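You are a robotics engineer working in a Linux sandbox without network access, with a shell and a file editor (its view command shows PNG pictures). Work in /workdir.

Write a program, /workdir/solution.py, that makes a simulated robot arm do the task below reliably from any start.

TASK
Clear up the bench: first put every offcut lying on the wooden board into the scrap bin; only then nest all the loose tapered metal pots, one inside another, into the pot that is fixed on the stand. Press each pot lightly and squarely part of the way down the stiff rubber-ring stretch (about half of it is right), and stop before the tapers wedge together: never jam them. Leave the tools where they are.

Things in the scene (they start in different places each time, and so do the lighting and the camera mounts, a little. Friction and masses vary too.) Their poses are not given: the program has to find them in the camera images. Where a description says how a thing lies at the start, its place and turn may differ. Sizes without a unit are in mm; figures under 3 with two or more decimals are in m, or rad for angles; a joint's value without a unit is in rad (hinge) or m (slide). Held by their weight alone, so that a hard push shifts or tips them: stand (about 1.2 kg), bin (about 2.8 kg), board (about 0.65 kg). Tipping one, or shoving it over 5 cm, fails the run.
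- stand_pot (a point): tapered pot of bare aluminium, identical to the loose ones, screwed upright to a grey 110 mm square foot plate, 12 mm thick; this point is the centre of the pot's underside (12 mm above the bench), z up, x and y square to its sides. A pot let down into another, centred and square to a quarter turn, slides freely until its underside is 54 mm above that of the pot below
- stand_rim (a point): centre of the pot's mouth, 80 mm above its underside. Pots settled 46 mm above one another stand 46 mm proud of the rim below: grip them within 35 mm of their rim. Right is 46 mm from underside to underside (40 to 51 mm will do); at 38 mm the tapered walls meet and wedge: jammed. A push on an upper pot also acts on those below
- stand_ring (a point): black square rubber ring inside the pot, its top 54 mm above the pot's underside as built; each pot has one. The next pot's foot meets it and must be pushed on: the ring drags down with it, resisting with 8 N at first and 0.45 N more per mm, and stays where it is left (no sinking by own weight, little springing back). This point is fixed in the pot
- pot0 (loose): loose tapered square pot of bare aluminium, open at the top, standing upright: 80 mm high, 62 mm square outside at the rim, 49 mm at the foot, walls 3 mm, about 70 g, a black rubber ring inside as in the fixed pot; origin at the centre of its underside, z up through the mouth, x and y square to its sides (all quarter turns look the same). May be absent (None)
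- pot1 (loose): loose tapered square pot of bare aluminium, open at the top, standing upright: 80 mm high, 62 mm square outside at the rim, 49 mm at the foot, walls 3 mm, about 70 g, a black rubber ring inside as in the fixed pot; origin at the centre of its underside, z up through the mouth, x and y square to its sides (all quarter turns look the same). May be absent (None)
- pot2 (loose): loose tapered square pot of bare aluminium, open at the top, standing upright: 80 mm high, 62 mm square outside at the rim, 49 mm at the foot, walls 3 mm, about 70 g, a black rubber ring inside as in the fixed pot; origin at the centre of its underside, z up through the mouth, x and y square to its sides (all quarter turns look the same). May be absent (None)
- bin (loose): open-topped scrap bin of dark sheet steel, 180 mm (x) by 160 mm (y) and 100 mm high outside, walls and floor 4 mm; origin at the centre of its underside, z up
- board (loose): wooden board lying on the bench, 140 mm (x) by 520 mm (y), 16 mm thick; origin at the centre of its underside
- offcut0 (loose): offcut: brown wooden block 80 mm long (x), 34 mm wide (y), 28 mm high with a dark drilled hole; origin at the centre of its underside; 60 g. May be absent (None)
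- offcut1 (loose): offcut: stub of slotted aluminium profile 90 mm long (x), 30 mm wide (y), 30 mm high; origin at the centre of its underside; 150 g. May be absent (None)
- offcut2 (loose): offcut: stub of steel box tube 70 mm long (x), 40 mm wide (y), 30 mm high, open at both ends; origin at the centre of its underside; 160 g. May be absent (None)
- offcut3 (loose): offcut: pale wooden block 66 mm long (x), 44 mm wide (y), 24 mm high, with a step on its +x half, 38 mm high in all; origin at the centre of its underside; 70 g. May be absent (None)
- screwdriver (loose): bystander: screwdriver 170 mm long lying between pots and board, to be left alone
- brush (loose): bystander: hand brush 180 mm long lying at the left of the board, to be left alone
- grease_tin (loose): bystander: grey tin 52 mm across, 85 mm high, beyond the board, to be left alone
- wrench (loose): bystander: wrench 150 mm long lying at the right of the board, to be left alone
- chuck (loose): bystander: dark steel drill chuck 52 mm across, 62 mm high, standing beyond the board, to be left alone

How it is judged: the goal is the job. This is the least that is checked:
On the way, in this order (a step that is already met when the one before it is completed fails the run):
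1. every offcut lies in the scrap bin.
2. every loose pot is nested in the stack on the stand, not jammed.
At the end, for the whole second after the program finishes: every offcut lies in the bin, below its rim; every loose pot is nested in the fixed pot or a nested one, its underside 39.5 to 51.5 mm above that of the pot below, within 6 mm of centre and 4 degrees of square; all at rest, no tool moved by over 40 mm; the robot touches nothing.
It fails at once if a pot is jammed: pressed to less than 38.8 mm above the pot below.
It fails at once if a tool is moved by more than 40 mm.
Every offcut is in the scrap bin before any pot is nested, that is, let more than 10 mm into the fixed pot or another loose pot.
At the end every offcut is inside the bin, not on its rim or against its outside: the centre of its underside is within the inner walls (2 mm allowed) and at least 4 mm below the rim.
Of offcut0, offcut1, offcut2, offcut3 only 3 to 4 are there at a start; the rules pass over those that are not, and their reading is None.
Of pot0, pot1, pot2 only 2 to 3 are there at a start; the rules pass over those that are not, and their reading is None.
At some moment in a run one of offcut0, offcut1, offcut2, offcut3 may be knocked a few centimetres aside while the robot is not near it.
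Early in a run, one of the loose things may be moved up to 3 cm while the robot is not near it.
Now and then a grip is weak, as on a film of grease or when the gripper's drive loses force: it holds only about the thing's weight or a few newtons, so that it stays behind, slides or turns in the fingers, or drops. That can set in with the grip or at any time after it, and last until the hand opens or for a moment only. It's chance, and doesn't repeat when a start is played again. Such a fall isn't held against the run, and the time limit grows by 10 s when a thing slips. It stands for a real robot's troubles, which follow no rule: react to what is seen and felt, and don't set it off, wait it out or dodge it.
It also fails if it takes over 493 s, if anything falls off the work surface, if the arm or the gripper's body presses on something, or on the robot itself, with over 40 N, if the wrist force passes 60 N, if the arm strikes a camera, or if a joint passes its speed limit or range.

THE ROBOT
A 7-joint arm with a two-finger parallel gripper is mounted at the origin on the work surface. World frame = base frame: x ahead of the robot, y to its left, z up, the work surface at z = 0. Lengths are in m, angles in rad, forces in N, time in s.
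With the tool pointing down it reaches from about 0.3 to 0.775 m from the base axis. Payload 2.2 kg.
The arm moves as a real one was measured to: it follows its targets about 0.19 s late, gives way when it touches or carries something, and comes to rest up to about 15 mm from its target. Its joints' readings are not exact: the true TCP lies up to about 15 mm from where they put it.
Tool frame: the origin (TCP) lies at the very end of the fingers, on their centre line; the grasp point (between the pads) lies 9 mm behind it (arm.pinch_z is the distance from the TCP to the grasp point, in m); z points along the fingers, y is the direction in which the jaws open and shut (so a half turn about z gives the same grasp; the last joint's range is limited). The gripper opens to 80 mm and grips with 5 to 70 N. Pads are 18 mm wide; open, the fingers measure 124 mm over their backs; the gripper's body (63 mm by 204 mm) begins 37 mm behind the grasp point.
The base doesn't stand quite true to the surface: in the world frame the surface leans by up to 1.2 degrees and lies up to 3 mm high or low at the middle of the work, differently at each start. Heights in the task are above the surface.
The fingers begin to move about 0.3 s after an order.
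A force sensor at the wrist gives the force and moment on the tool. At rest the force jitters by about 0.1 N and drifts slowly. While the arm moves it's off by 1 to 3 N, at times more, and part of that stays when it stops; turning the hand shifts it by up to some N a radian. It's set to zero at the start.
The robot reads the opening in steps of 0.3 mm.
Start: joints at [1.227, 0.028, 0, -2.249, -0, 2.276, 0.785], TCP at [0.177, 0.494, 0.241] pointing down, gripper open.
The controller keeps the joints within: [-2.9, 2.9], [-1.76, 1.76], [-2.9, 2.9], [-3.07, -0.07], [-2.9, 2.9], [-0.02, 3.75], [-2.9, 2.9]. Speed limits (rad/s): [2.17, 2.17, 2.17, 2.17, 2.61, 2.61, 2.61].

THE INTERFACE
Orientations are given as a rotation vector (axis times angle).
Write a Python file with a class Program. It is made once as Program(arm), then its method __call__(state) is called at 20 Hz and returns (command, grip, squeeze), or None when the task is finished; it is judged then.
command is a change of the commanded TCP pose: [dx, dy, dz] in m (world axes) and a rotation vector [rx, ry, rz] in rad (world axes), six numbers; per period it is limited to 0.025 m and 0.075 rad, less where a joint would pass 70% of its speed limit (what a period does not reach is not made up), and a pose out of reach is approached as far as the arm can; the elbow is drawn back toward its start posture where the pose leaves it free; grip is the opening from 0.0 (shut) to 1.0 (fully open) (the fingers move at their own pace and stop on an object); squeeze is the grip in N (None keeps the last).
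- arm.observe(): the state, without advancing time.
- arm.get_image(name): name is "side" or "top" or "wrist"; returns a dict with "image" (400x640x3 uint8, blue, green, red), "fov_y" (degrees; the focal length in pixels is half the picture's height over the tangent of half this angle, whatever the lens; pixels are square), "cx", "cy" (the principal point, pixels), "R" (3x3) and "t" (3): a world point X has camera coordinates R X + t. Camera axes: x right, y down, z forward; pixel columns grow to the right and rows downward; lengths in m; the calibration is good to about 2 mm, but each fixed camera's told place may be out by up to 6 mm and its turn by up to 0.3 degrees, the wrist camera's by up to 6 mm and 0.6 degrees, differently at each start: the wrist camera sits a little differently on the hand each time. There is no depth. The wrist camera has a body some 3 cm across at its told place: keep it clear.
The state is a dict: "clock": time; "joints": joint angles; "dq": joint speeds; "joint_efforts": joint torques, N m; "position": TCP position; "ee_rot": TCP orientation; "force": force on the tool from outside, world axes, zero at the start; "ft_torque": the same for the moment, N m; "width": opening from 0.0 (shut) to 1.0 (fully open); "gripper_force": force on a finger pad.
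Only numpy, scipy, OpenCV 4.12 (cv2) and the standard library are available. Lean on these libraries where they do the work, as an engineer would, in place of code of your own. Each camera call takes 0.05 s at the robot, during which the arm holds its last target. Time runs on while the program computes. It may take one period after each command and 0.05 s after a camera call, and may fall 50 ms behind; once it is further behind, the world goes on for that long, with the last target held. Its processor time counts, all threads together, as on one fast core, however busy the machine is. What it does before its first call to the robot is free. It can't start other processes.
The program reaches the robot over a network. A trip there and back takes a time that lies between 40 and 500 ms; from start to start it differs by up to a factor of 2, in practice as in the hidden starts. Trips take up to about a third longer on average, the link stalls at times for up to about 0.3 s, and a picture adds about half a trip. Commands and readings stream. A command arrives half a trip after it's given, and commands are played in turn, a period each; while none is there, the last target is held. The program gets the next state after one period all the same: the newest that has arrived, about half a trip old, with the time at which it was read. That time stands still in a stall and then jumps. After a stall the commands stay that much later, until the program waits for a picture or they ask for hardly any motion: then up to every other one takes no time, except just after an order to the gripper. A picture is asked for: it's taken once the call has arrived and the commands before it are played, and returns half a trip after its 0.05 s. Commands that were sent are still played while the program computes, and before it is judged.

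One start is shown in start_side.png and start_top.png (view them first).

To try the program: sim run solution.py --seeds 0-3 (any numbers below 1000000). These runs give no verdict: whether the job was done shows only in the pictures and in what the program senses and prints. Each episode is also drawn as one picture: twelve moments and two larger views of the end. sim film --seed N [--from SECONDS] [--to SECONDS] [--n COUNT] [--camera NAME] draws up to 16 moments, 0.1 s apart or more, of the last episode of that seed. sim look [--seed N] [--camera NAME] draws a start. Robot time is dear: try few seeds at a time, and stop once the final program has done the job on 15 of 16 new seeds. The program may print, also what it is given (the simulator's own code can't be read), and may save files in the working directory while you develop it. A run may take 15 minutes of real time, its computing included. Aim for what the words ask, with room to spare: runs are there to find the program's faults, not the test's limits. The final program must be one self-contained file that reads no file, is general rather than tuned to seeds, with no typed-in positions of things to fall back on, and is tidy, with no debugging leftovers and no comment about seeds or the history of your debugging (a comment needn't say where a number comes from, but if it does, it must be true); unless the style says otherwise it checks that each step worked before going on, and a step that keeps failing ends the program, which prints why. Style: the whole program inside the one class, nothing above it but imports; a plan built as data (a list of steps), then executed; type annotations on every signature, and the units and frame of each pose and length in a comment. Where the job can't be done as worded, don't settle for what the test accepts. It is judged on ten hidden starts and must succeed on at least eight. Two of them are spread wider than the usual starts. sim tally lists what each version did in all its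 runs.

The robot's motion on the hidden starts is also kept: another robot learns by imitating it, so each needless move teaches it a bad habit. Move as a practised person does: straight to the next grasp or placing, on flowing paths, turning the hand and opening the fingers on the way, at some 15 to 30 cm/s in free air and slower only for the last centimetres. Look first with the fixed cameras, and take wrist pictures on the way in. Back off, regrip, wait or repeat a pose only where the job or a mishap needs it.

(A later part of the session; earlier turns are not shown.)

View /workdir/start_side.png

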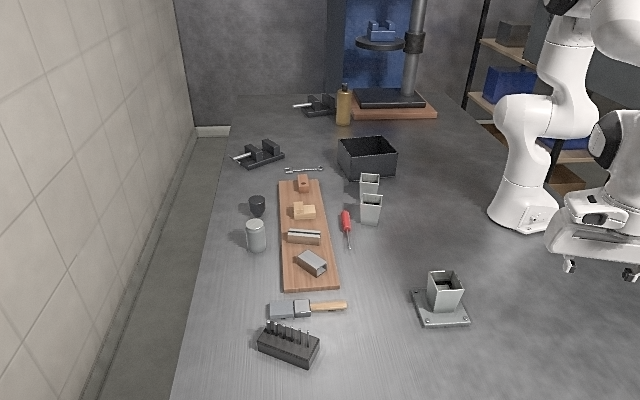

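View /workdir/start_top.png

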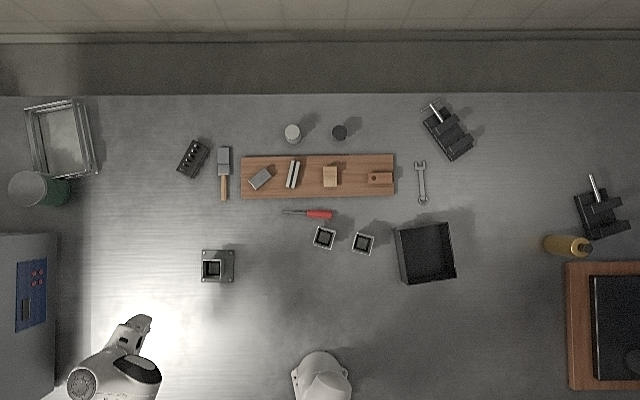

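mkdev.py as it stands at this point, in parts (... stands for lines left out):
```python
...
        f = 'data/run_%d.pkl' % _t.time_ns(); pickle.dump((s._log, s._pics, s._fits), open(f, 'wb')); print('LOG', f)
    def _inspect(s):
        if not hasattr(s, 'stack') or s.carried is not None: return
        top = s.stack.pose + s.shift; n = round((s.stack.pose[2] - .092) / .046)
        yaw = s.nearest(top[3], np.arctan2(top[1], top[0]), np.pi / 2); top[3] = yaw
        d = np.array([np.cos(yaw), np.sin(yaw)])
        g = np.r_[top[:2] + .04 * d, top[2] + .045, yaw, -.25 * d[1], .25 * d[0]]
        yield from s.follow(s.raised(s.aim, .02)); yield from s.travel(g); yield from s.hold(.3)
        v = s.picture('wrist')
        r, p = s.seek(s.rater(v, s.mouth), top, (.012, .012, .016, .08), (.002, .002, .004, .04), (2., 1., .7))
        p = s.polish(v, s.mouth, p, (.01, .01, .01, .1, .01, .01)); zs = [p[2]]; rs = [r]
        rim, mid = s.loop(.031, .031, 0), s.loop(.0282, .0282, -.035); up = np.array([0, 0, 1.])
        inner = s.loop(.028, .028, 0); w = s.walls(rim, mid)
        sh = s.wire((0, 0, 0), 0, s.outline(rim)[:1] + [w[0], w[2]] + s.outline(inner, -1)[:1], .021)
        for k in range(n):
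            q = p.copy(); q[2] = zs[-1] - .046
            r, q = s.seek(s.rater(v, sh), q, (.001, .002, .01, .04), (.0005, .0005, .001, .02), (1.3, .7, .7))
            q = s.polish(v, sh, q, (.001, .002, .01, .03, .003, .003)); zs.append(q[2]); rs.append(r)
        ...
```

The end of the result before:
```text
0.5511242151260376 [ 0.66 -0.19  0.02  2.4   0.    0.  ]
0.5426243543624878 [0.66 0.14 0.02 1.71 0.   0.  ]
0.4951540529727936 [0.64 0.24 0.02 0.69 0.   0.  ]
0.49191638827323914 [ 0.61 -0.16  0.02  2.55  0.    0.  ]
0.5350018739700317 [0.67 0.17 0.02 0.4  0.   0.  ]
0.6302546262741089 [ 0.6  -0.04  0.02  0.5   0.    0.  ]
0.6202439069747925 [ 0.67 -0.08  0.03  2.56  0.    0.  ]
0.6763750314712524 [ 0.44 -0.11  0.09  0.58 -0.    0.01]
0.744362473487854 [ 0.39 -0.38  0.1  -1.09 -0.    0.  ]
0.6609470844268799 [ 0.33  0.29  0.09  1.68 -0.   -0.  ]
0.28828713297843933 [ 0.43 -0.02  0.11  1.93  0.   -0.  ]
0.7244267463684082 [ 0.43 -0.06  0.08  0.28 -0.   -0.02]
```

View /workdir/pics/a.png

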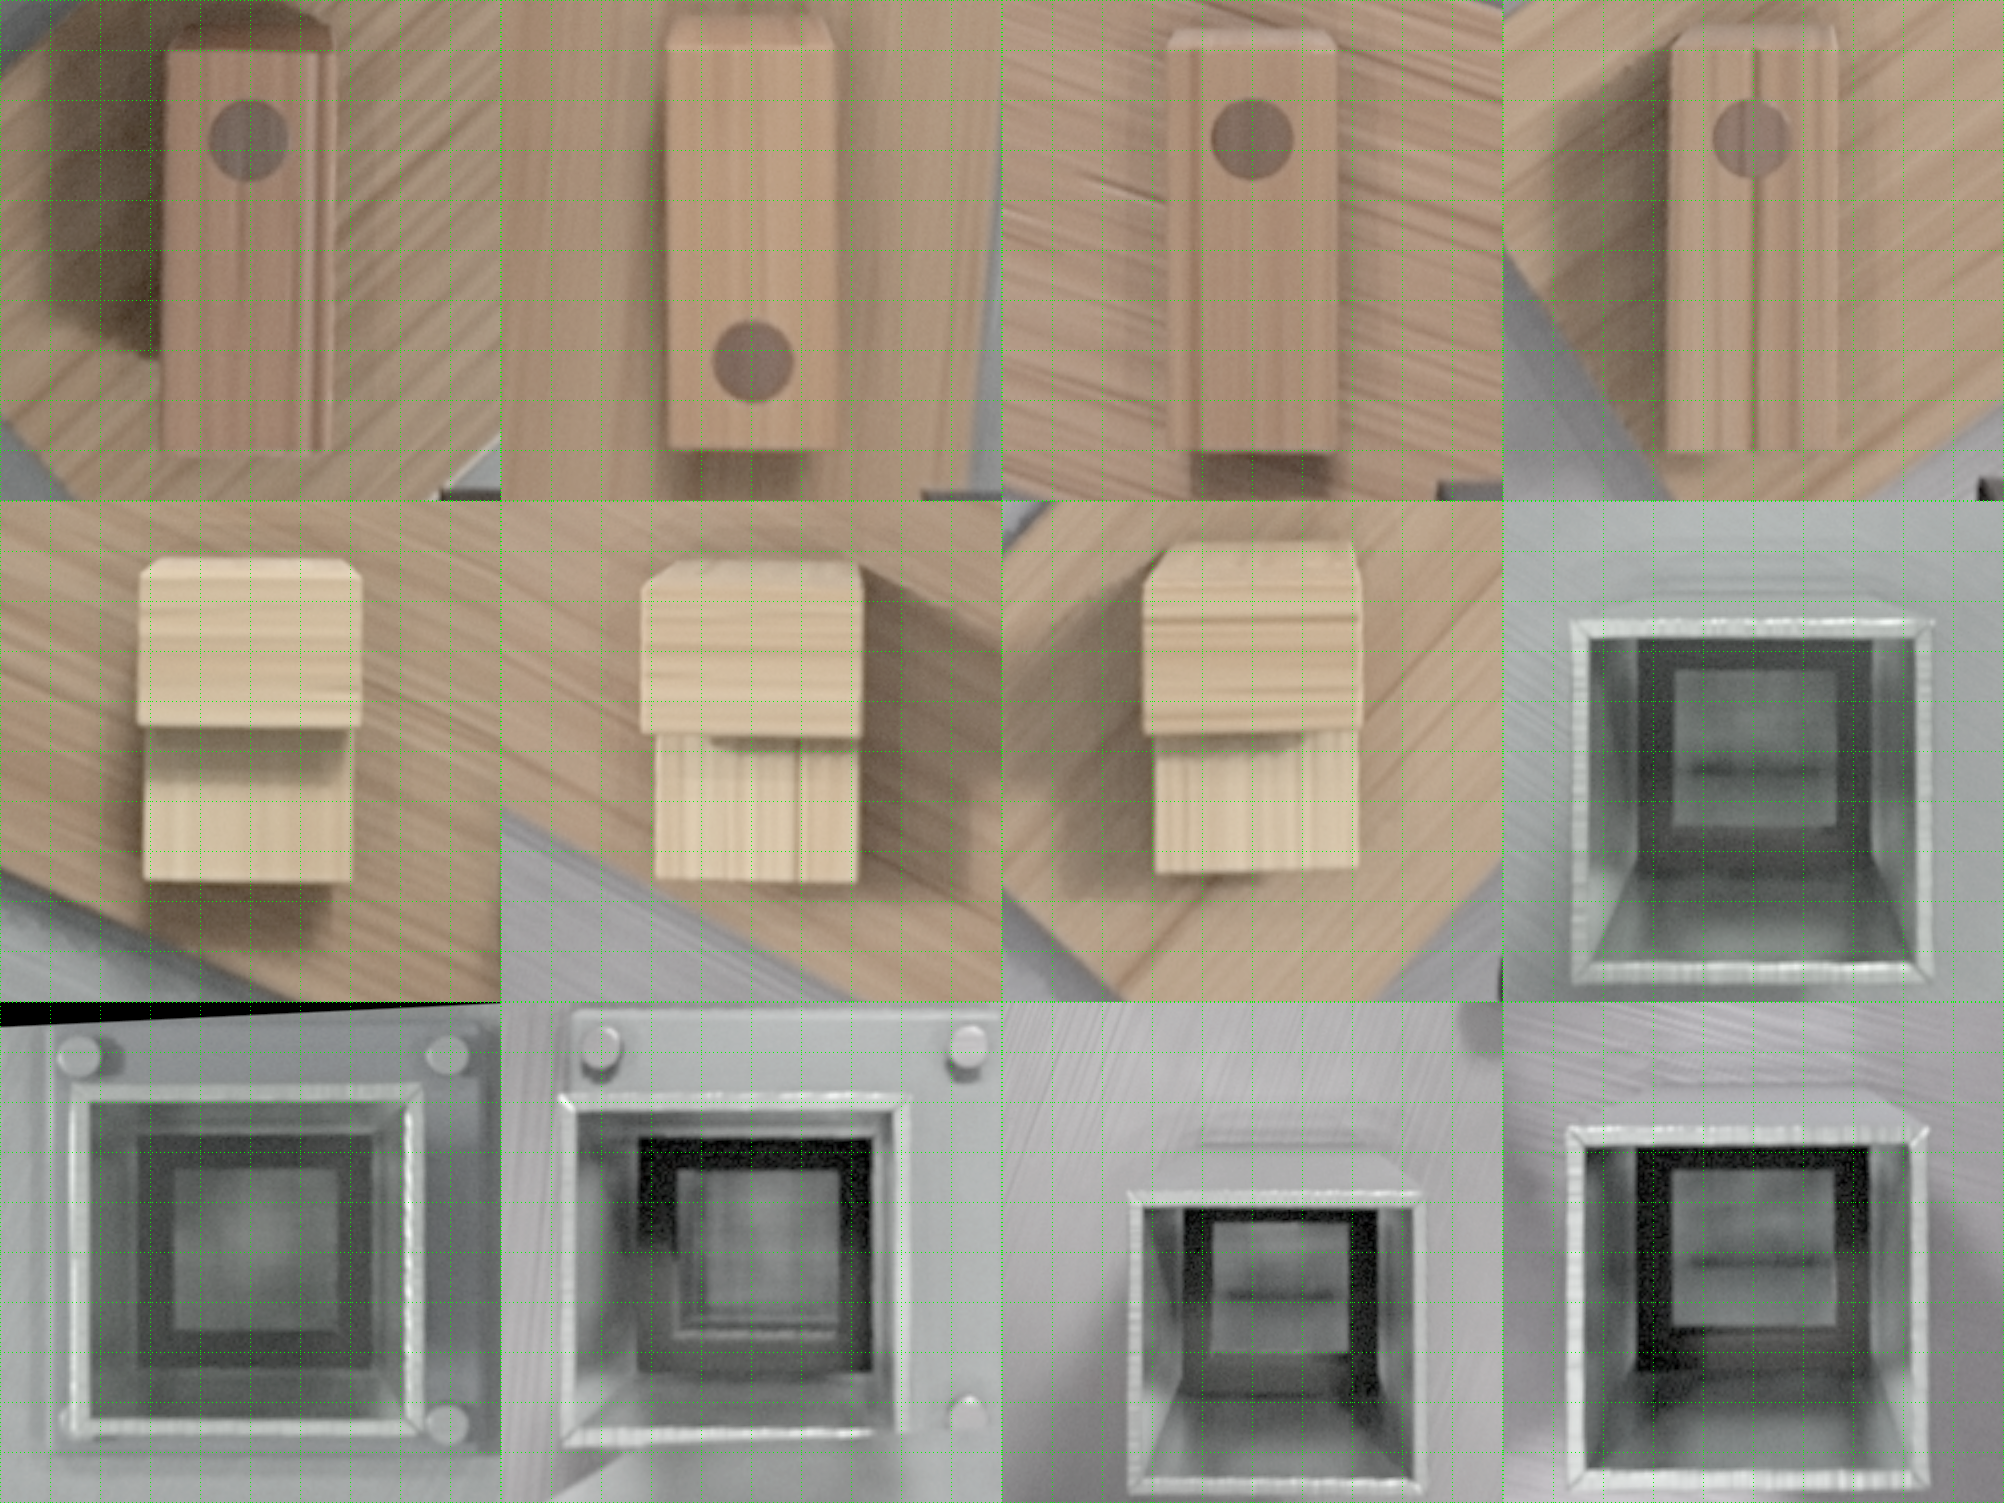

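```bash
cd /workdir; python3 - <<'E'
s=open('solution.py').read()
def rep(a,b,new):
    global s
    i=s.index(a);j=s.index(b,i);s=s[:i]+new+s[j:]
def sub(a,b):
    global s
    assert a in s,a
    s=s.replace(a,b)
# ---- models
rep("        self.pot = wire(","        self.pot_from_top",'''        ring = []
        for corners, sign in ((loop(0.0232, 0.0232, -0.026), -1), (loop(0.0163, 0.0163, -0.026), 1)):
            for (a, b, *_), lip in zip(outline(corners), inner):         # seen only over the rim's inner lip
                normal = np.cross(lip - a, b - a) / np.linalg.norm(np.cross(lip - a, b - a))
                ring.append((a, b, sign, normal, normal))
        mouth = outline(rim) + outline(inner, -1)
        self.pot = wire(size, quarter, mouth + walls(rim, foot), 0.021)
        self.mouth = wire(size, quarter, mouth, 0.016)
        self.mouth_and_ring = wire(size, quarter, mouth + ring, 0.025)
        self.pot_corners = np.r_[rim, foot]
''')
rep("        front = outline(","\n        self.board_shape","")
sub("low, high = loop(0.0165, 0.022, 0.024, -0.0165), loop(0.0165, 0.022, 0.038, 0.0165)","low, high = loop(0.018, 0.022, 0.024, -0.015), loop(0.015, 0.022, 0.038, 0.018)")
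sub("disc(0.008, 0.028, 6, 0.02)","disc(0.0085, 0.028, 6, self.HOLE)")
sub("poses[:, :2] -= 0.02 * np.c_","poses[:, :2] -= self.HOLE * np.c_")
sub("np.array([[0.02, 0, shape.size[2]]])","np.array([[self.HOLE, 0, shape.size[2]]])")
sub("    POT_GRIP =","    HOLE = 0.022           # m from the drilled block's centre to its hole, along its x\n    POT_GRIP =")
sub('''
        # One open fingertip''','''
        # How else a fallen offcut may lie.
        def box(x: float, y: float, z: float) -> Program.Shape:
            return wire((x, y, z), np.pi, block(x, y, z))

        flank = np.array([[0.033, -0.019, 0.044], [0.033, 0.019, 0.044], [0.003, 0.019, 0.044],
                          [0.003, 0.005, 0.044], [-0.033, 0.005, 0.044], [-0.033, -0.019, 0.044]])
        self.tumbled_shapes = {
            "profile": [],
            "tube": [box(0.07, 0.03, 0.04)],
            "stepped block": [wire((0.066, 0.038, 0.044), 2 * np.pi, outline(flank * [1, side, 1])) for side in (1, -1)]
            + [box(0.063, 0.044, 0.032)],
            "drilled block": [box(0.08, 0.034, 0.028), box(0.08, 0.028, 0.034)]}

        # One open fingertip''')
# ---- occlusion
sub('''            self.slopes: dict[float, np.ndarray] = {}
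''','''            self.slopes: dict[float, np.ndarray] = {}
            self.unhidden: np.ndarray | None = None                      # 0 where the picture tells nothing, else 1
''')
sub('''        weights = seen[:, used] * np.minimum(length / 4, 1) + 1e-6
        return np.exp((weights * np.log(0.15 + step / (step + 0.15))).sum(1) / weights.sum(1)) - 0.15
''','''        weights = seen[:, used] * np.minimum(length / 4, 1) + 1e-6
        if view.unhidden is not None:                                    # a hidden edge counts little, and as faint
            shown = view.sample(view.unhidden, start + 0.2 * along)[..., 0] * view.sample(view.unhidden, start + 0.8 * along)[..., 0]
            step, weights = shown * step + (1 - shown) * 0.06, weights * (0.25 + 0.75 * shown)
        return np.exp((weights * np.log(0.15 + step / (step + 0.15))).sum(1) / weights.sum(1)) - 0.15
''')
sub('''(peak < len(shifts) - 1)
''','''(peak < len(shifts) - 1)
            if view.unhidden is not None:
                weights = weights * view.sample(view.unhidden, pixels)[..., 0]
''')
sub("blurs: tuple[float, ...], keep: int = 12)","blurs: tuple[float, ...], keep: int = 20)")
sub("top, side: Program.View, names","top, side: Program.View | None, names") if False else None
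sub("def find_offcuts(self, top: Program.View, side: Program.View, names","def find_offcuts(self, top: Program.View, side: Program.View | None, names")
sub("total = rating + 0.5 * self.confirm(self.offcut_rater(side, name, shape), pose)","total = rating + 0.5 * (self.confirm(self.offcut_rater(side, name, shape), pose) if side else 0.25)")
sub("self.Thing(name, shape, pose, total)","self.Thing(name, shape, pose, rating)")
sub('''        loose = [(rating + 0.5 * self.confirm(self.rater(side, self.pot_from_side), pose), pose)
''','''        loose = [(rating + 0.5 * self.confirm(self.rater(side, self.pot_from_side), pose), rating, pose)
''')
sub('''        loose = [pair for pair in sorted(loose, key=lambda pair: -pair[0])[:3] if pair[0] > 0.62]
        return stand, [self.Thing(f"pot {i + 1}", self.pot, pose, rating) for i, (rating, pose) in enumerate(loose)]''','''        loose = sorted(loose, key=lambda entry: -entry[0])[:3]
        return stand, [self.Thing(f"pot {i + 1}", self.pot, pose, rating)
                       for i, (total, rating, pose) in enumerate(loose) if total > 0.62]''')
sub('''        rating: float = 0.0                # how well the top camera showed it, 0 to 1
''','''        rating: float = 0.0                # how well the top camera showed it, 0 to 1
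        astray: bool = False               # it fell or was not found at its pose, and must be searched for
''')
sub('''        self.plan = [self''','''        self.seat: np.ndarray | None = None        # pose of the stack's mouth, arm frame, once sighted
        self.in_stack: Program.Thing | None = None  # a pot that stands in the stack but is not pressed home
        self.plan = [self''')
sub("        self.carried: Program.Thing | None = None\n","        self.carried: Program.Thing | None = None  # what the fingers hold\n        self.last_held = self.aim.copy()           # hand pose at which they last pressed on it\n")

rep("    def bin_offcut(","    # ------------------------------------------------------------------ grasping",'''    def bin_offcut(self, offcut: Program.Thing) -> Iterator[np.ndarray]:
        """Pick an offcut and let it go low inside the bin."""
        if offcut.astray:
            yield from self.search(offcut)
        if not self.over(self.bin, offcut.pose, -0.01):
            if self.carried is None:
                opening = min(offcut.shape.size[1] + 0.03, self.JAWS)
                yield from self.fetch(offcut, opening, self.offcut_grasps, lambda yaw: self.drop_pose(yaw)[3])
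                self.watch_bin()
            self.load = np.array([0.048, 0.024, -0.03])                  # room for it to tip in the fingers
            if self.bin_sighted is None:
                above = self.drop_pose(self.aim[3])
                above[:3] = self.bin.pose[:3] + self.shift[:3] + [0, 0, 0.19]
                yield from self.travel(above)
                self.bin_sighted = self.sight_bin()
            yield from self.travel(self.drop_pose(self.aim[3]), slow=0.015)
            self.let_go(self.state["width"] * self.JAWS + 0.008, 0.02)
            yield from self.hold(0.3 if len(self.offcuts) > 1 else 0.05)  # the last one's wait is the board's check
        self.offcuts.remove(offcut)
        self.binned.append(offcut)

    def check_board(self) -> Iterator[np.ndarray]:
        """Make sure that no offcut is left on the board, see whether a pot has been moved, and plan what is next."""
        top = self.picture("top")
        done = [offcut.name for offcut in self.binned]
        self.offcuts = self.find_offcuts(top, None, [name for name in self.offcut_shapes if name not in done])
        for thing in [self.stack, *self.pots]:
            rating, pose = self.seek(self.rater(top, self.pot_from_top), thing.pose, (0.04, 0.04, 0, 0.8),
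                                     (0.004, 0.004, 0, 0.2), (1.0, 0.7, 0.5))
            print("refresh", thing.name, round(rating, 2), round(thing.rating, 2), ((pose - thing.pose) * 1000).round())
            if rating > max(0.42, 0.7 * thing.rating):
                thing.pose = pose
        self.plan = self.offcut_steps() if self.offcuts else self.pot_steps()
        yield from ()

    def nest_pot(self, pot: Program.Thing) -> Iterator[np.ndarray]:
        """Pick a pot, let it down into the stack and press it half-way down the ring."""
        if pot.astray:
            yield from self.search(pot)
        if self.carried is None:
            yield from self.fetch(pot, self.JAWS, self.pot_grasps, lambda yaw: self.seat_yaw(pot, yaw))
            yield from self.hold(0.45)
            self.load, self.rise = np.array([0.033, 0.033, self.POT_GRIP - self.POT_HEIGHT]), 0.01
        if pot is self.in_stack:
            held = self.sight_held(self.picture("wrist"), self.mouth, self.gripped_pose())
        else:
            held = yield from self.bring_over_stack(pot)
            yield from self.line_up(held)
        ring = yield from self.press(held)
        held[2] = self.gripped_pose()[2]
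        self.let_go(self.JAWS, held[2] + 0.008)
        yield self.command(0.0)
        view = self.picture("wrist")                                     # taken before the fingers begin to open
        hand = np.linalg.inv(view.to_camera) @ self.mount
        mouth = self.pose_of(hand @ self.frame(self.sight_held(view, self.mouth, held)), self.seat[3])
        mouth[4:] = self.seat[4:]
        proud = mouth[2] - self.seat[2] + self.RING_MEETS - ring
        pot.pose, self.in_stack = np.r_[mouth[:4], 0, 0] - self.shift, pot
        yield from self.hold(max(0.25 - 1.5 * self.trip + 0.2, 0))
        if proud > self.SEATED + 0.003:
            raise self.Mishap(f"it still stands {proud * 1000:.1f} mm proud")
        print(f"{pot.name} stands {proud * 1000:.1f} mm above the pot below.")
        self.pots.remove(pot)
        self.seat, self.stack.pose, self.in_stack = mouth, pot.pose, None

    def withdraw(self) -> Iterator[np.ndarray]:
        """Lift the hand clear of the stack."""
        yield from self.follow(self.raised(self.aim, 0.08))
        yield from self.hold(0.2)

''')
rep("    @staticmethod\n    def pot_grasps","    def wrist_turns",'''    def pot_grasps(self, pot: Program.Thing) -> list[tuple[float, np.ndarray]]:
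        """(penalty, hand pose in the pot's frame): across two opposite walls, a little below the rim."""
        return [(100 * higher, np.array([0, 0, higher - self.POT_GRIP, quarter * np.pi / 2, 0, 0]))
                for quarter in range(1 if pot is self.in_stack else 4) for higher in (0, 0.006)]

''')
sub("def choose_grasp(self, thing: Program.Thing, opening: float, grasps: list[tuple[float, np.ndarray]],","def choose_grasp(self, thing: Program.Thing, opening: float, grasps: Callable[[Program.Thing], list],")
sub("for penalty, grasp in grasps:","for penalty, grasp in grasps(thing):")
rep("    def fetch(","    # ------------------------------------------------------------------ the bin",'''    def fetch(self, thing: Program.Thing, opening: float, grasps: Callable[[Program.Thing], list],
              next_yaw: Callable[[float], float]) -> Iterator[np.ndarray]:
        """Go over a thing with the fingers `opening`, m, apart, sight it, come down, and order the grip."""
        hover = self.choose_grasp(thing, opening, grasps, next_yaw) + self.shift
        hover[2] = thing.pose[2] + self.shift[2] + thing.shape.size[2] + (0.05 if thing in self.pots else 0.07)
        yield from self.travel(hover, opening=opening)
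        pose = self.sight(thing)
        grasp = self.choose_grasp(thing, opening, grasps, next_yaw) + self.shift
        top = pose[2] + thing.shape.size[2]
        above = self.raised(grasp, top + 0.035 - grasp[2])
        if np.linalg.norm((above - self.aim)[[0, 1, 3]] * self.METRIC[[0, 1, 3]]) > 0.05:    # it has been moved
            yield from self.travel(above)
        yield from self.follow(self.rounded([self.aim, above, grasp], 0.04), slow=top + 0.012 - grasp[2])
        self.opening, self.carried, self.last_held = 0.0, thing, grasp
        yield self.command(0.0)

    def let_go(self, opening: float, rise: float) -> None:
        """Order the fingers to open to `opening`, m; the hand is then to leave straight up for `rise`, m."""
        self.opening, self.rise, self.load, self.carried = min(opening, self.JAWS), rise, None, None

    def watch_grip(self) -> None:
        """Raise a mishap when the fingers have closed on nothing, noting where the thing should be looked for."""
        thing = self.carried
        if thing is None:
            return
        if self.state["width"] * self.JAWS > thing.shape.size[1] - 0.012:
            if self.state["gripper_force"] > 0.2:
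                self.last_held = self.hand()
            return
        place = self.last_held[:2] - self.shift[:2]
        if np.linalg.norm(place - thing.pose[:2]) > 0.025:
            thing.pose, thing.astray = np.r_[place, thing.pose[2:]], True
        self.let_go(self.state["width"] * self.JAWS, 0.0)
        raise self.Mishap("it slipped out of the fingers")

    def search(self, thing: Program.Thing) -> Iterator[np.ndarray]:
        """Look for a thing that is astray from above its last known place, and note how it lies."""
        is_pot = thing in self.pots
        shapes = [self.pot] if is_pot else [self.offcut_shapes[thing.name], *self.tumbled_shapes[thing.name]]
        yield from self.travel(np.r_[thing.pose[:2] + self.shift[:2], 0.3, self.aim[3], 0, 0], opening=self.JAWS)
        view = self.picture("wrist")
        places = self.lattice(thing.pose + self.shift, (0.14, 0.14), (0.005, 0.005))
        found = []
        for shape in shapes:
            rate = self.rater(view, self.mouth_and_ring) if is_pot else self.offcut_rater(view, thing.name, shape)
            before = self.rater(self.first_top, self.pot_from_top) if is_pot else self.offcut_rater(self.first_top, thing.name, shape)
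            poses = self.spread(places, self.shift[2] + 0.008 + self.POT_HEIGHT * is_pot, shape.turn, 0.2)
            for rating, pose in self.peaks(rate, poses, (0.005, 0.005, 0.012, 0.2), (2.5, 1.5, 1.0, 0.7), 5, 0.04):
                pose = pose - self.shift
                known = any(self.over(other, pose, 0.005) for other in [self.stack, *self.pots, *self.offcuts] if other is not thing)
                old = not self.over(self.board, pose, 0) and not is_pot and self.seek(before, pose, (0.012, 0.012, 0, 0), (0.004, 0.004, 0, 0.1), (1.0, 0.7))[0] > 0.5
                print("  cand", shape.size, round(rating, 2), pose.round(3), known, old)
                if not known and not old and not self.over(self.bin, pose, 0):
                    found.append((rating, pose, shape))
        rating, pose, shape = max(found, key=lambda entry: entry[0], default=(0.0, None, None))
        if rating > 0.42:
            thing.pose, thing.shape, thing.astray = pose, shape, False
        elif not is_pot and self.over(self.bin, thing.pose, 0.05):       # it is nowhere around the bin, so it fell in
            thing.pose, thing.astray = self.bin.pose.copy(), False
        else:
            raise self.Mishap("it is not to be found")

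''')
rep("    def seat_yaw(","    def hand_over(",'''    def seat_yaw(self, pot: Program.Thing, yaw: float) -> float:
        """Yaw, rad, of the hand at the stack, coming from `yaw`: square to it, and the same for every pot."""
        if self.seat is not None:
            return float(self.seat[3])
        heading = np.arctan2(*(self.stack.pose[:2] - pot.pose[:2])[::-1])
        square = self.nearest(self.stack.pose[3], yaw, np.pi / 2)
        options = [square + quarters * np.pi / 2 for quarters in range(-3, 4)]
        return min((option for option in options if self.wrist_turns(np.r_[self.stack.pose[:3], option])),
                   key=lambda option: 0.6 * abs(option - yaw) - np.cos(option - heading))

''')
rep("    def hand_over(","    # ------------------------------------------------------------------ the wrist camera",'''    def hand_over(self, seat: np.ndarray, held: np.ndarray, proud: float) -> np.ndarray:
        """Hand pose that puts the held pot (hand frame) squarely `proud`, m, above the mouth `seat` (arm frame)."""
        lift = self.frame(self.raised(np.zeros(6), proud))
        return self.pose_of(self.frame(seat) @ lift @ np.linalg.inv(self.frame(held)), seat[3])

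    def in_seat(self, hand: np.ndarray, held: np.ndarray, depth: float = 0.0) -> np.ndarray:
        """For a hand pose: the point `depth`, m, below the held pot's mouth, m, in the frame of the stack's mouth."""
        return (np.linalg.inv(self.frame(self.seat)) @ self.frame(hand) @ self.frame(held) @ [0, 0, -depth, 1])[:3]

    def bring_over_stack(self, pot: Program.Thing) -> Iterator[np.ndarray]:
        """Carry the pot to just above the stack and sight both in one picture. Returns the pot's pose, hand frame."""
        if self.seat is None:                      # known only roughly: stop short of it, so that more of it shows
            guess = np.r_[self.stack.pose[:3] + self.shift[:3], self.seat_yaw(pot, self.aim[3]), 0, 0]
            short, gap, reach = (0.045, 0.045, 0.036) if self.stack.astray else (0.02, 0.028, 0.018)
        else:
            guess, short, gap, reach = self.seat, 0.0, 0.02, 0.006
        look = self.hand_over(guess, self.raised(np.zeros(6), self.POT_GRIP), self.POT_HEIGHT + gap)
        look[:2] -= short * np.array([np.cos(guess[3]), np.sin(guess[3])])
        yield from self.travel(look, slow=0.01)
        view = self.picture("wrist")
        to_camera = view.to_camera
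        held = self.sight_held(view, self.pot, self.gripped_pose())
        silhouette = cv2.convexHull(view.project(self.put(held, self.pot_corners)).astype(np.int32))
        view.unhidden = cv2.erode(cv2.fillConvexPoly(view.unhidden, silhouette, 0.0), np.ones((7, 7)))
        view.place(to_camera)
        rating, seat = self.sight_mouth(view, guess, (reach, reach, min(reach, 0.012), 0.08))
        print("seat", round(rating, 2), ((seat - guess) * 1000).round(1))
        self.seat, self.stack.astray = (seat, False) if rating > 0.4 else (None, True)
        if self.seat is None:
            raise self.Mishap("the stack is not where it was")
        return held

    def line_up(self, held: np.ndarray) -> Iterator[np.ndarray]:
        """Bring the foot of the held pot (hand frame) down to the stack's mouth, centred."""
        proud = min(self.in_seat(self.aim, held)[2] - 0.004, self.POT_HEIGHT + 0.02)
        yield from self.follow(self.hand_over(self.seat, held, proud), arrive=self.CREEP)
        centred = 0
        for count in range(120):
            foot = self.in_seat(self.hand(), held, self.POT_HEIGHT)
            centred = centred + 1 if np.abs(foot[:2]).max() < 0.0017 and foot[2] < 0.016 else 0
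            if proud <= self.POT_HEIGHT + 0.003 and centred >= 3:
                print("gate", count, foot * 1000)
                return
            proud = max(proud - self.CREEP * self.PERIOD, self.POT_HEIGHT + 0.003)
            self.aim = self.hand_over(self.seat, held, proud)
            yield self.command(0.7)
        raise self.Mishap("the arm does not settle over the stack")

    def press(self, held: np.ndarray) -> Iterator[np.ndarray]:
        """Push the held pot (hand frame) down the stack until it is seated, then ease off, as the arm would spring
        forward on letting go. Returns the height, m above the stack's mouth, at which the ring was felt."""
        tare, free_trim = np.mean(self.forces, 0)[2], self.trim
        proud, ring, trouble = self.in_seat(self.aim, held)[2], self.RING_MEETS, None
        felt = self.in_stack is not None
        for count in range(400):
            now = self.in_seat(self.hand(), held)[2]
            push = np.mean(list(self.forces)[-3:], 0)[2] - tare
            if push < 2:
                free_trim = self.trim
            if push > 4 and not felt and abs(now - self.RING_MEETS) < 0.003:
                ring, felt = now, True
            goal = max(ring - self.RING_MEETS + self.SEATED, self.gripped_pose()[2] + 0.003)   # fingertips clear the rim below
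            if count % 6 == 0:
                print("  %.2f cmd %.1f now %.1f F %.1f" % (self.state["clock"], proud * 1000, now * 1000, push), (self.in_seat(self.hand(), held, 0.08)[:2] * 1000).round(1), round(self.state["width"] * 80, 1))
            if push > 3 and now > self.RING_MEETS + 0.008:
                trouble = "its foot caught on the way in"
            if trouble or now < goal + 0.0012 or push > self.PUSH_LIMIT:
                break
            speed = self.CREEP if proud > ring - 0.016 else np.clip(2.5 * (now - goal - 0.001), 0.005, 0.012)
            proud -= speed * self.PERIOD
            self.aim = self.hand_over(self.seat, held, proud)
            yield self.command(np.array([1, 1, 0, 1, 1, 1]) * 0.7)
        rest, loaded_trim = now + 0.012 if trouble else now - 0.002, self.trim
        for share in np.arange(1, 7) / 6:
            self.aim = self.hand_over(self.seat, held, proud + share * (rest - proud))
            self.trim = loaded_trim + share * (free_trim - loaded_trim)
            yield self.command(0.0)
        if trouble:
            raise self.Mishap(trouble)
        print("pressed: ring %.1f now %.1f push %.1f" % (ring * 1000, now * 1000, push))
        return ring

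''')
rep("    def sight(self","    # ------------------------------------------------------------------ moving",'''    def sight_mouth(self, view: Program.View, guess: np.ndarray, reach: tuple[float, ...]) -> tuple[float, np.ndarray]:
        """Rating and pose, arm frame, of a pot's mouth within reach (x, y, z in m, yaw in rad) of a guess."""
        pose = self.seek(self.rater(view, self.mouth_and_ring), guess, reach, (0.003, 0.003, 0.006, 0.08), (2.5, 1.5, 1.0, 0.7))[1]
        pose = self.polish(view, self.mouth, pose, (0.01, 0.01, 0.01, 0.1, 0.008, 0.008))
        return float(self.match(view, self.mouth_and_ring, pose[None], 0.7)[0]), pose

    def sight(self, thing: Program.Thing) -> np.ndarray:
        """Find a pot or an offcut below the hand, close to its known pose or else farther off and turned.
        Updates that pose and the shift between the frames; returns the pose in the arm frame."""
        view, guess = self.picture("wrist"), thing.pose + self.shift
        rate = self.offcut_rater(view, thing.name, thing.shape)
        for reach in ((0.021, 0.021, 0.012, 0.16), (0.06, 0.06, 0, thing.shape.turn / 2)):
            if thing in self.pots:
                rating, pose = self.sight_mouth(view, guess, reach)
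            else:
                pose = self.seek(rate, guess, reach, (0.003, 0.003, 0.006, 0.08) if reach[2] else (0.004, 0.004, 0.008, 0.16), (2.5, 1.5, 1.0, 0.7))[1]
                pose = self.polish(view, thing.shape, pose, (0.01, 0.01, 0.005, 0.1, 0.02, 0.02))
                rating = rate(pose[None], 0.7)[0]
            print("sight", thing.name, round(rating, 2), ((pose - guess) * 1000).round(1))
            if rating > 0.42:
                if np.linalg.norm((pose - guess)[:2]) < 0.025 and reach[2]:
                    self.shift[:3] = pose[:3] - thing.pose[:3]
                thing.pose = np.r_[pose[:4], 0, 0] - self.shift
                return pose
        thing.astray = True
        raise self.Mishap("it is not where it was")

    def gripped_pose(self) -> np.ndarray:
        """Rough pose, hand frame, of the held pot: by its taper, the fingers' opening tells how deep it sits."""
        depth = 0.023 + (0.0599 - self.state["width"] * self.JAWS) * 80 / 13
        return self.raised(np.zeros(6), float(np.clip(depth, 0.008, 0.045)))

    def sight_held(self, view: Program.View, shape: Program.Shape, guess: np.ndarray) -> np.ndarray:
        """Pose, hand frame, of the pot between the fingers, fitted by those edges that `shape` has.
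        The view is left in the hand frame."""
        view.place(self.mount)
        view.unhidden = np.ones(view.tone.shape[:2], np.float32)
        tilt = 0.12 if shape is self.pot else 0.0
        rating, pose = self.seek(self.rater(view, shape), guess, (0.012, 0, 0.008, 0, 0, tilt),
                                 (0.001, 0.001, 0.002, 0, 0, tilt / 3), (2.5, 1.5, 0.7))
        pose = self.polish(view, shape, pose, (0.01, 0.003, 0.01, 0.02, 0.02, 0.005 + tilt / 3))
        print("held", round(rating, 2), (pose * 1000).round(1), round(guess[2] * 1000, 1))
        return pose

''')
sub('''        targets, hand = self.in_flight(0.12, 0.2), self.hand()
''','''        self.watch_grip()
        targets, hand = self.in_flight(0.12, 0.2), self.hand()
''')
sub("    ACCELERATION =","    CREEP = 0.018          # m/s into the stack\n    ACCELERATION =")
sub("    POT_GRIP =","    PUSH_LIMIT = 17.0      # N on the wrist at which a press stops in any case\n    POT_GRIP =")
sub('''        print("bin", rating, self.bin.rating, pose - self.bin.pose)
''','')
sub('''        print("binsight", rating, pose - self.bin.pose)
''','''        print("binsight", round(rating, 2), pose - self.bin.pose)
''')
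open('solution.py','w').write(s)
s=open('mkdev.py').read()
s=s.replace("r, p = s.seek(s.rater(v, s.mouth), top, (.012, .012, .016, .08), (.002, .002, .004, .04), (2., 1., .7))\n        p = s.polish(v, s.mouth, p, (.01, .01, .01, .1, .01, .01));","r, p = s.sight_mouth(v, top, (.012, .012, .012, .08));")
s=s.replace("top = s.stack.pose + s.shift;","top = (s.stack.pose + s.shift if s.seat is None else s.seat).copy();").replace("yaw = s.nearest(top[3], np.arctan2(top[1], top[0]), np.pi / 2); top[3] = yaw","yaw = top[3]")
s=s.replace("g = np.r_[top[:2] + .04 * d, top[2] + .045, yaw, -.25 * d[1], .25 * d[0]]","g = np.r_[top[:2] + .02 * d, top[2] + .06, yaw, -.15 * d[1], .15 * d[0]]")
s=s.replace("q = p.copy(); q[2] = zs[-1] - .046","q = p.copy(); q[:3] = s.put(p, np.array([0, 0, zs[-1] - .046 - p[2]]))")
open('mkdev.py','w').write(s)
E
cat > t8.py <<'E'
from t7 import *
rng=np.random.default_rng(0)
for run,i in [(1,12),(1,15),(1,18),(2,10),(2,13),(2,16),(3,12),(3,15),(5,10),(5,13),(5,16)]:
    v,h=wview(run,i);g=np.r_[h[:2],.085,h[3],0,0];t=time.time()
    r,q=p.sight_mouth(v,g,(.045,.045,.012,.24));t=time.time()-t;o=[]
    for k in range(8):
        g=q+rng.uniform(-1,1,6)*[.018,.018,.012,.15,0,0];g[4:]=0;t=time.time()
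        o.append(p.sight_mouth(v,g,(.021,.021,.012,.16))[1]-q);t=time.time()-t
    print(run,i,round(r,2),np.abs(o).max(0)*1e3,round(t,2))
E
export OMP_NUM_THREADS=1 OPENBLAS_NUM_THREADS=1; python3 t8.py; python3 t6.py | awk '{print}' | cut -c1-120 | head -20
```

```text
1 12 0.63 [0.   0.   0.   0.01 0.03 0.03] 0.1
1 15 0.53 [0.   0.   0.   0.02 0.06 0.03] 0.1
1 18 0.62 [0.   0.   0.   0.01 0.01 0.03] 0.1
2 10 0.54 [0.   0.   0.   0.04 0.13 0.03] 0.1
2 13 0.49 [0.   0.   0.   0.01 0.01 0.01] 0.11
2 16 0.53 [0.   0.   0.   0.01 0.02 0.06] 0.11
3 12 0.62 [0.   0.   0.   0.02 0.04 0.07] 0.1
3 15 0.57 [0.   0.   0.01 0.03 0.03 0.04] 0.09
5 10 0.66 [0.   0.   0.   0.02 0.01 0.04] 0.11
5 13 0.63 [0.   0.   0.   0.01 0.01 0.03] 0.1
5 16 0.66 [0.   0.   0.   0.01 0.03 0.04] 0.11
0 [0.79 0.73] [('dril', 0.78), ('prof', 0.88), ('tube', 0.79)] [0.27 0.21 0.18] r 0.69 stand 0.66
1 [0.67 0.64 0.64] [('prof', 0.81), ('tube', 0.84), ('step', 0.81), ('dril', 0.65)] [0.23 0.21 0.18] r 0.68 stand 0.54
2 [0.68 0.71 0.68] [('dril', 0.75), ('prof', 0.8), ('tube', 0.78)] [0.2  0.19 0.2 ] r 0.70 stand 0.64
3 [0.65 0.58] [('prof', 0.83), ('step', 0.83), ('dril', 0.66), ('tube', 0.77)] [0.22 0.19 0.18] r 0.66 stand 0.44
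4 [0.76 0.7 ] [('prof', 0.81), ('tube', 0.76), ('step', 0.78)] [0.21 0.21 0.21] r 0.67 stand 0.63
5 [0.74 0.8  0.67] [('prof', 0.84), ('tube', 0.77), ('dril', 0.53)] [0.25 0.21 0.18] r 0.71 stand 0.57
6 [0.62 0.61 0.61] [('prof', 0.81), ('step', 0.82), ('dril', 0.72), ('tube', 0.83)] [0.23 0.2  0.21] r 0.61 stand 0.63
7 [0.68 0.7 ] [('prof', 0.84), ('step', 0.8), ('tube', 0.78), ('dril', 0.58)] [0.25 0.2  0.21] r 0.62 stand 0.68
8 [0.79 0.65 0.54] [('prof', 0.85), ('tube', 0.84), ('dril', 0.72)] [0.23 0.19 0.18] r 0.71 stand 0.66
9 [0.68 0.58 0.57] [('dril', 0.69), ('prof', 0.81), ('step', 0.73)] [0.2  0.21 0.2 ] r 0.68 stand 0.65
10 [0.66 0.63] [('prof', 0.84), ('dril', 0.7), ('tube', 0.77)] [0.21 0.19 0.2 ] r 0.70 stand 0.69
11 [0.65 0.63 0.62] [('dril', 0.73), ('step', 0.83), ('tube', 0.82)] [0.22 0.2  0.2 ] r 0.71 stand 0.45
12 [0.71 0.73] [('dril', 0.62), ('tube', 0.77), ('step', 0.67)] [0.2  0.19 0.17] r 0.69 stand 0.53
13 [0.59 0.59 0.58] [('prof', 0.83), ('tube', 0.81), ('step', 0.74)] [0.22 0.19 0.19] r 0.73 stand 0.60
14 [0.64 0.55] [('prof', 0.83), ('dril', 0.7), ('tube', 0.81), ('step', 0.78)] [0.2  0.19 0.19] r 0.71 stand 0.51
15 [0.59 0.55] [('prof', 0.81), ('tube', 0.81), ('dril', 0.63), ('step', 0.71)] [0.26 0.21 0.2 ] r 0.67 stand 0.51
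16 [0.74 0.75 0.75] [('dril', 0.76), ('tube', 0.79), ('step', 0.79)] [0.21 0.18 0.18] r 0.71 stand 0.48
17 [0.75 0.71 0.69] [('prof', 0.82), ('step', 0.77), ('tube', 0.73), ('dril', 0.57)] [0.19 0.19 0.19] r 0.67 stand 0.59
18 [0.68 0.61] [('prof', 0.79), ('tube', 0.79), ('step', 0.72)] [0.23 0.21 0.19] r 0.70 stand 0.62
19 [0.74 0.77 0.63] [('dril', 0.72), ('prof', 0.83), ('step', 0.79), ('tube', 0.76)] [0.24 0.21 0.21] r 0.71 stand 0.50
```

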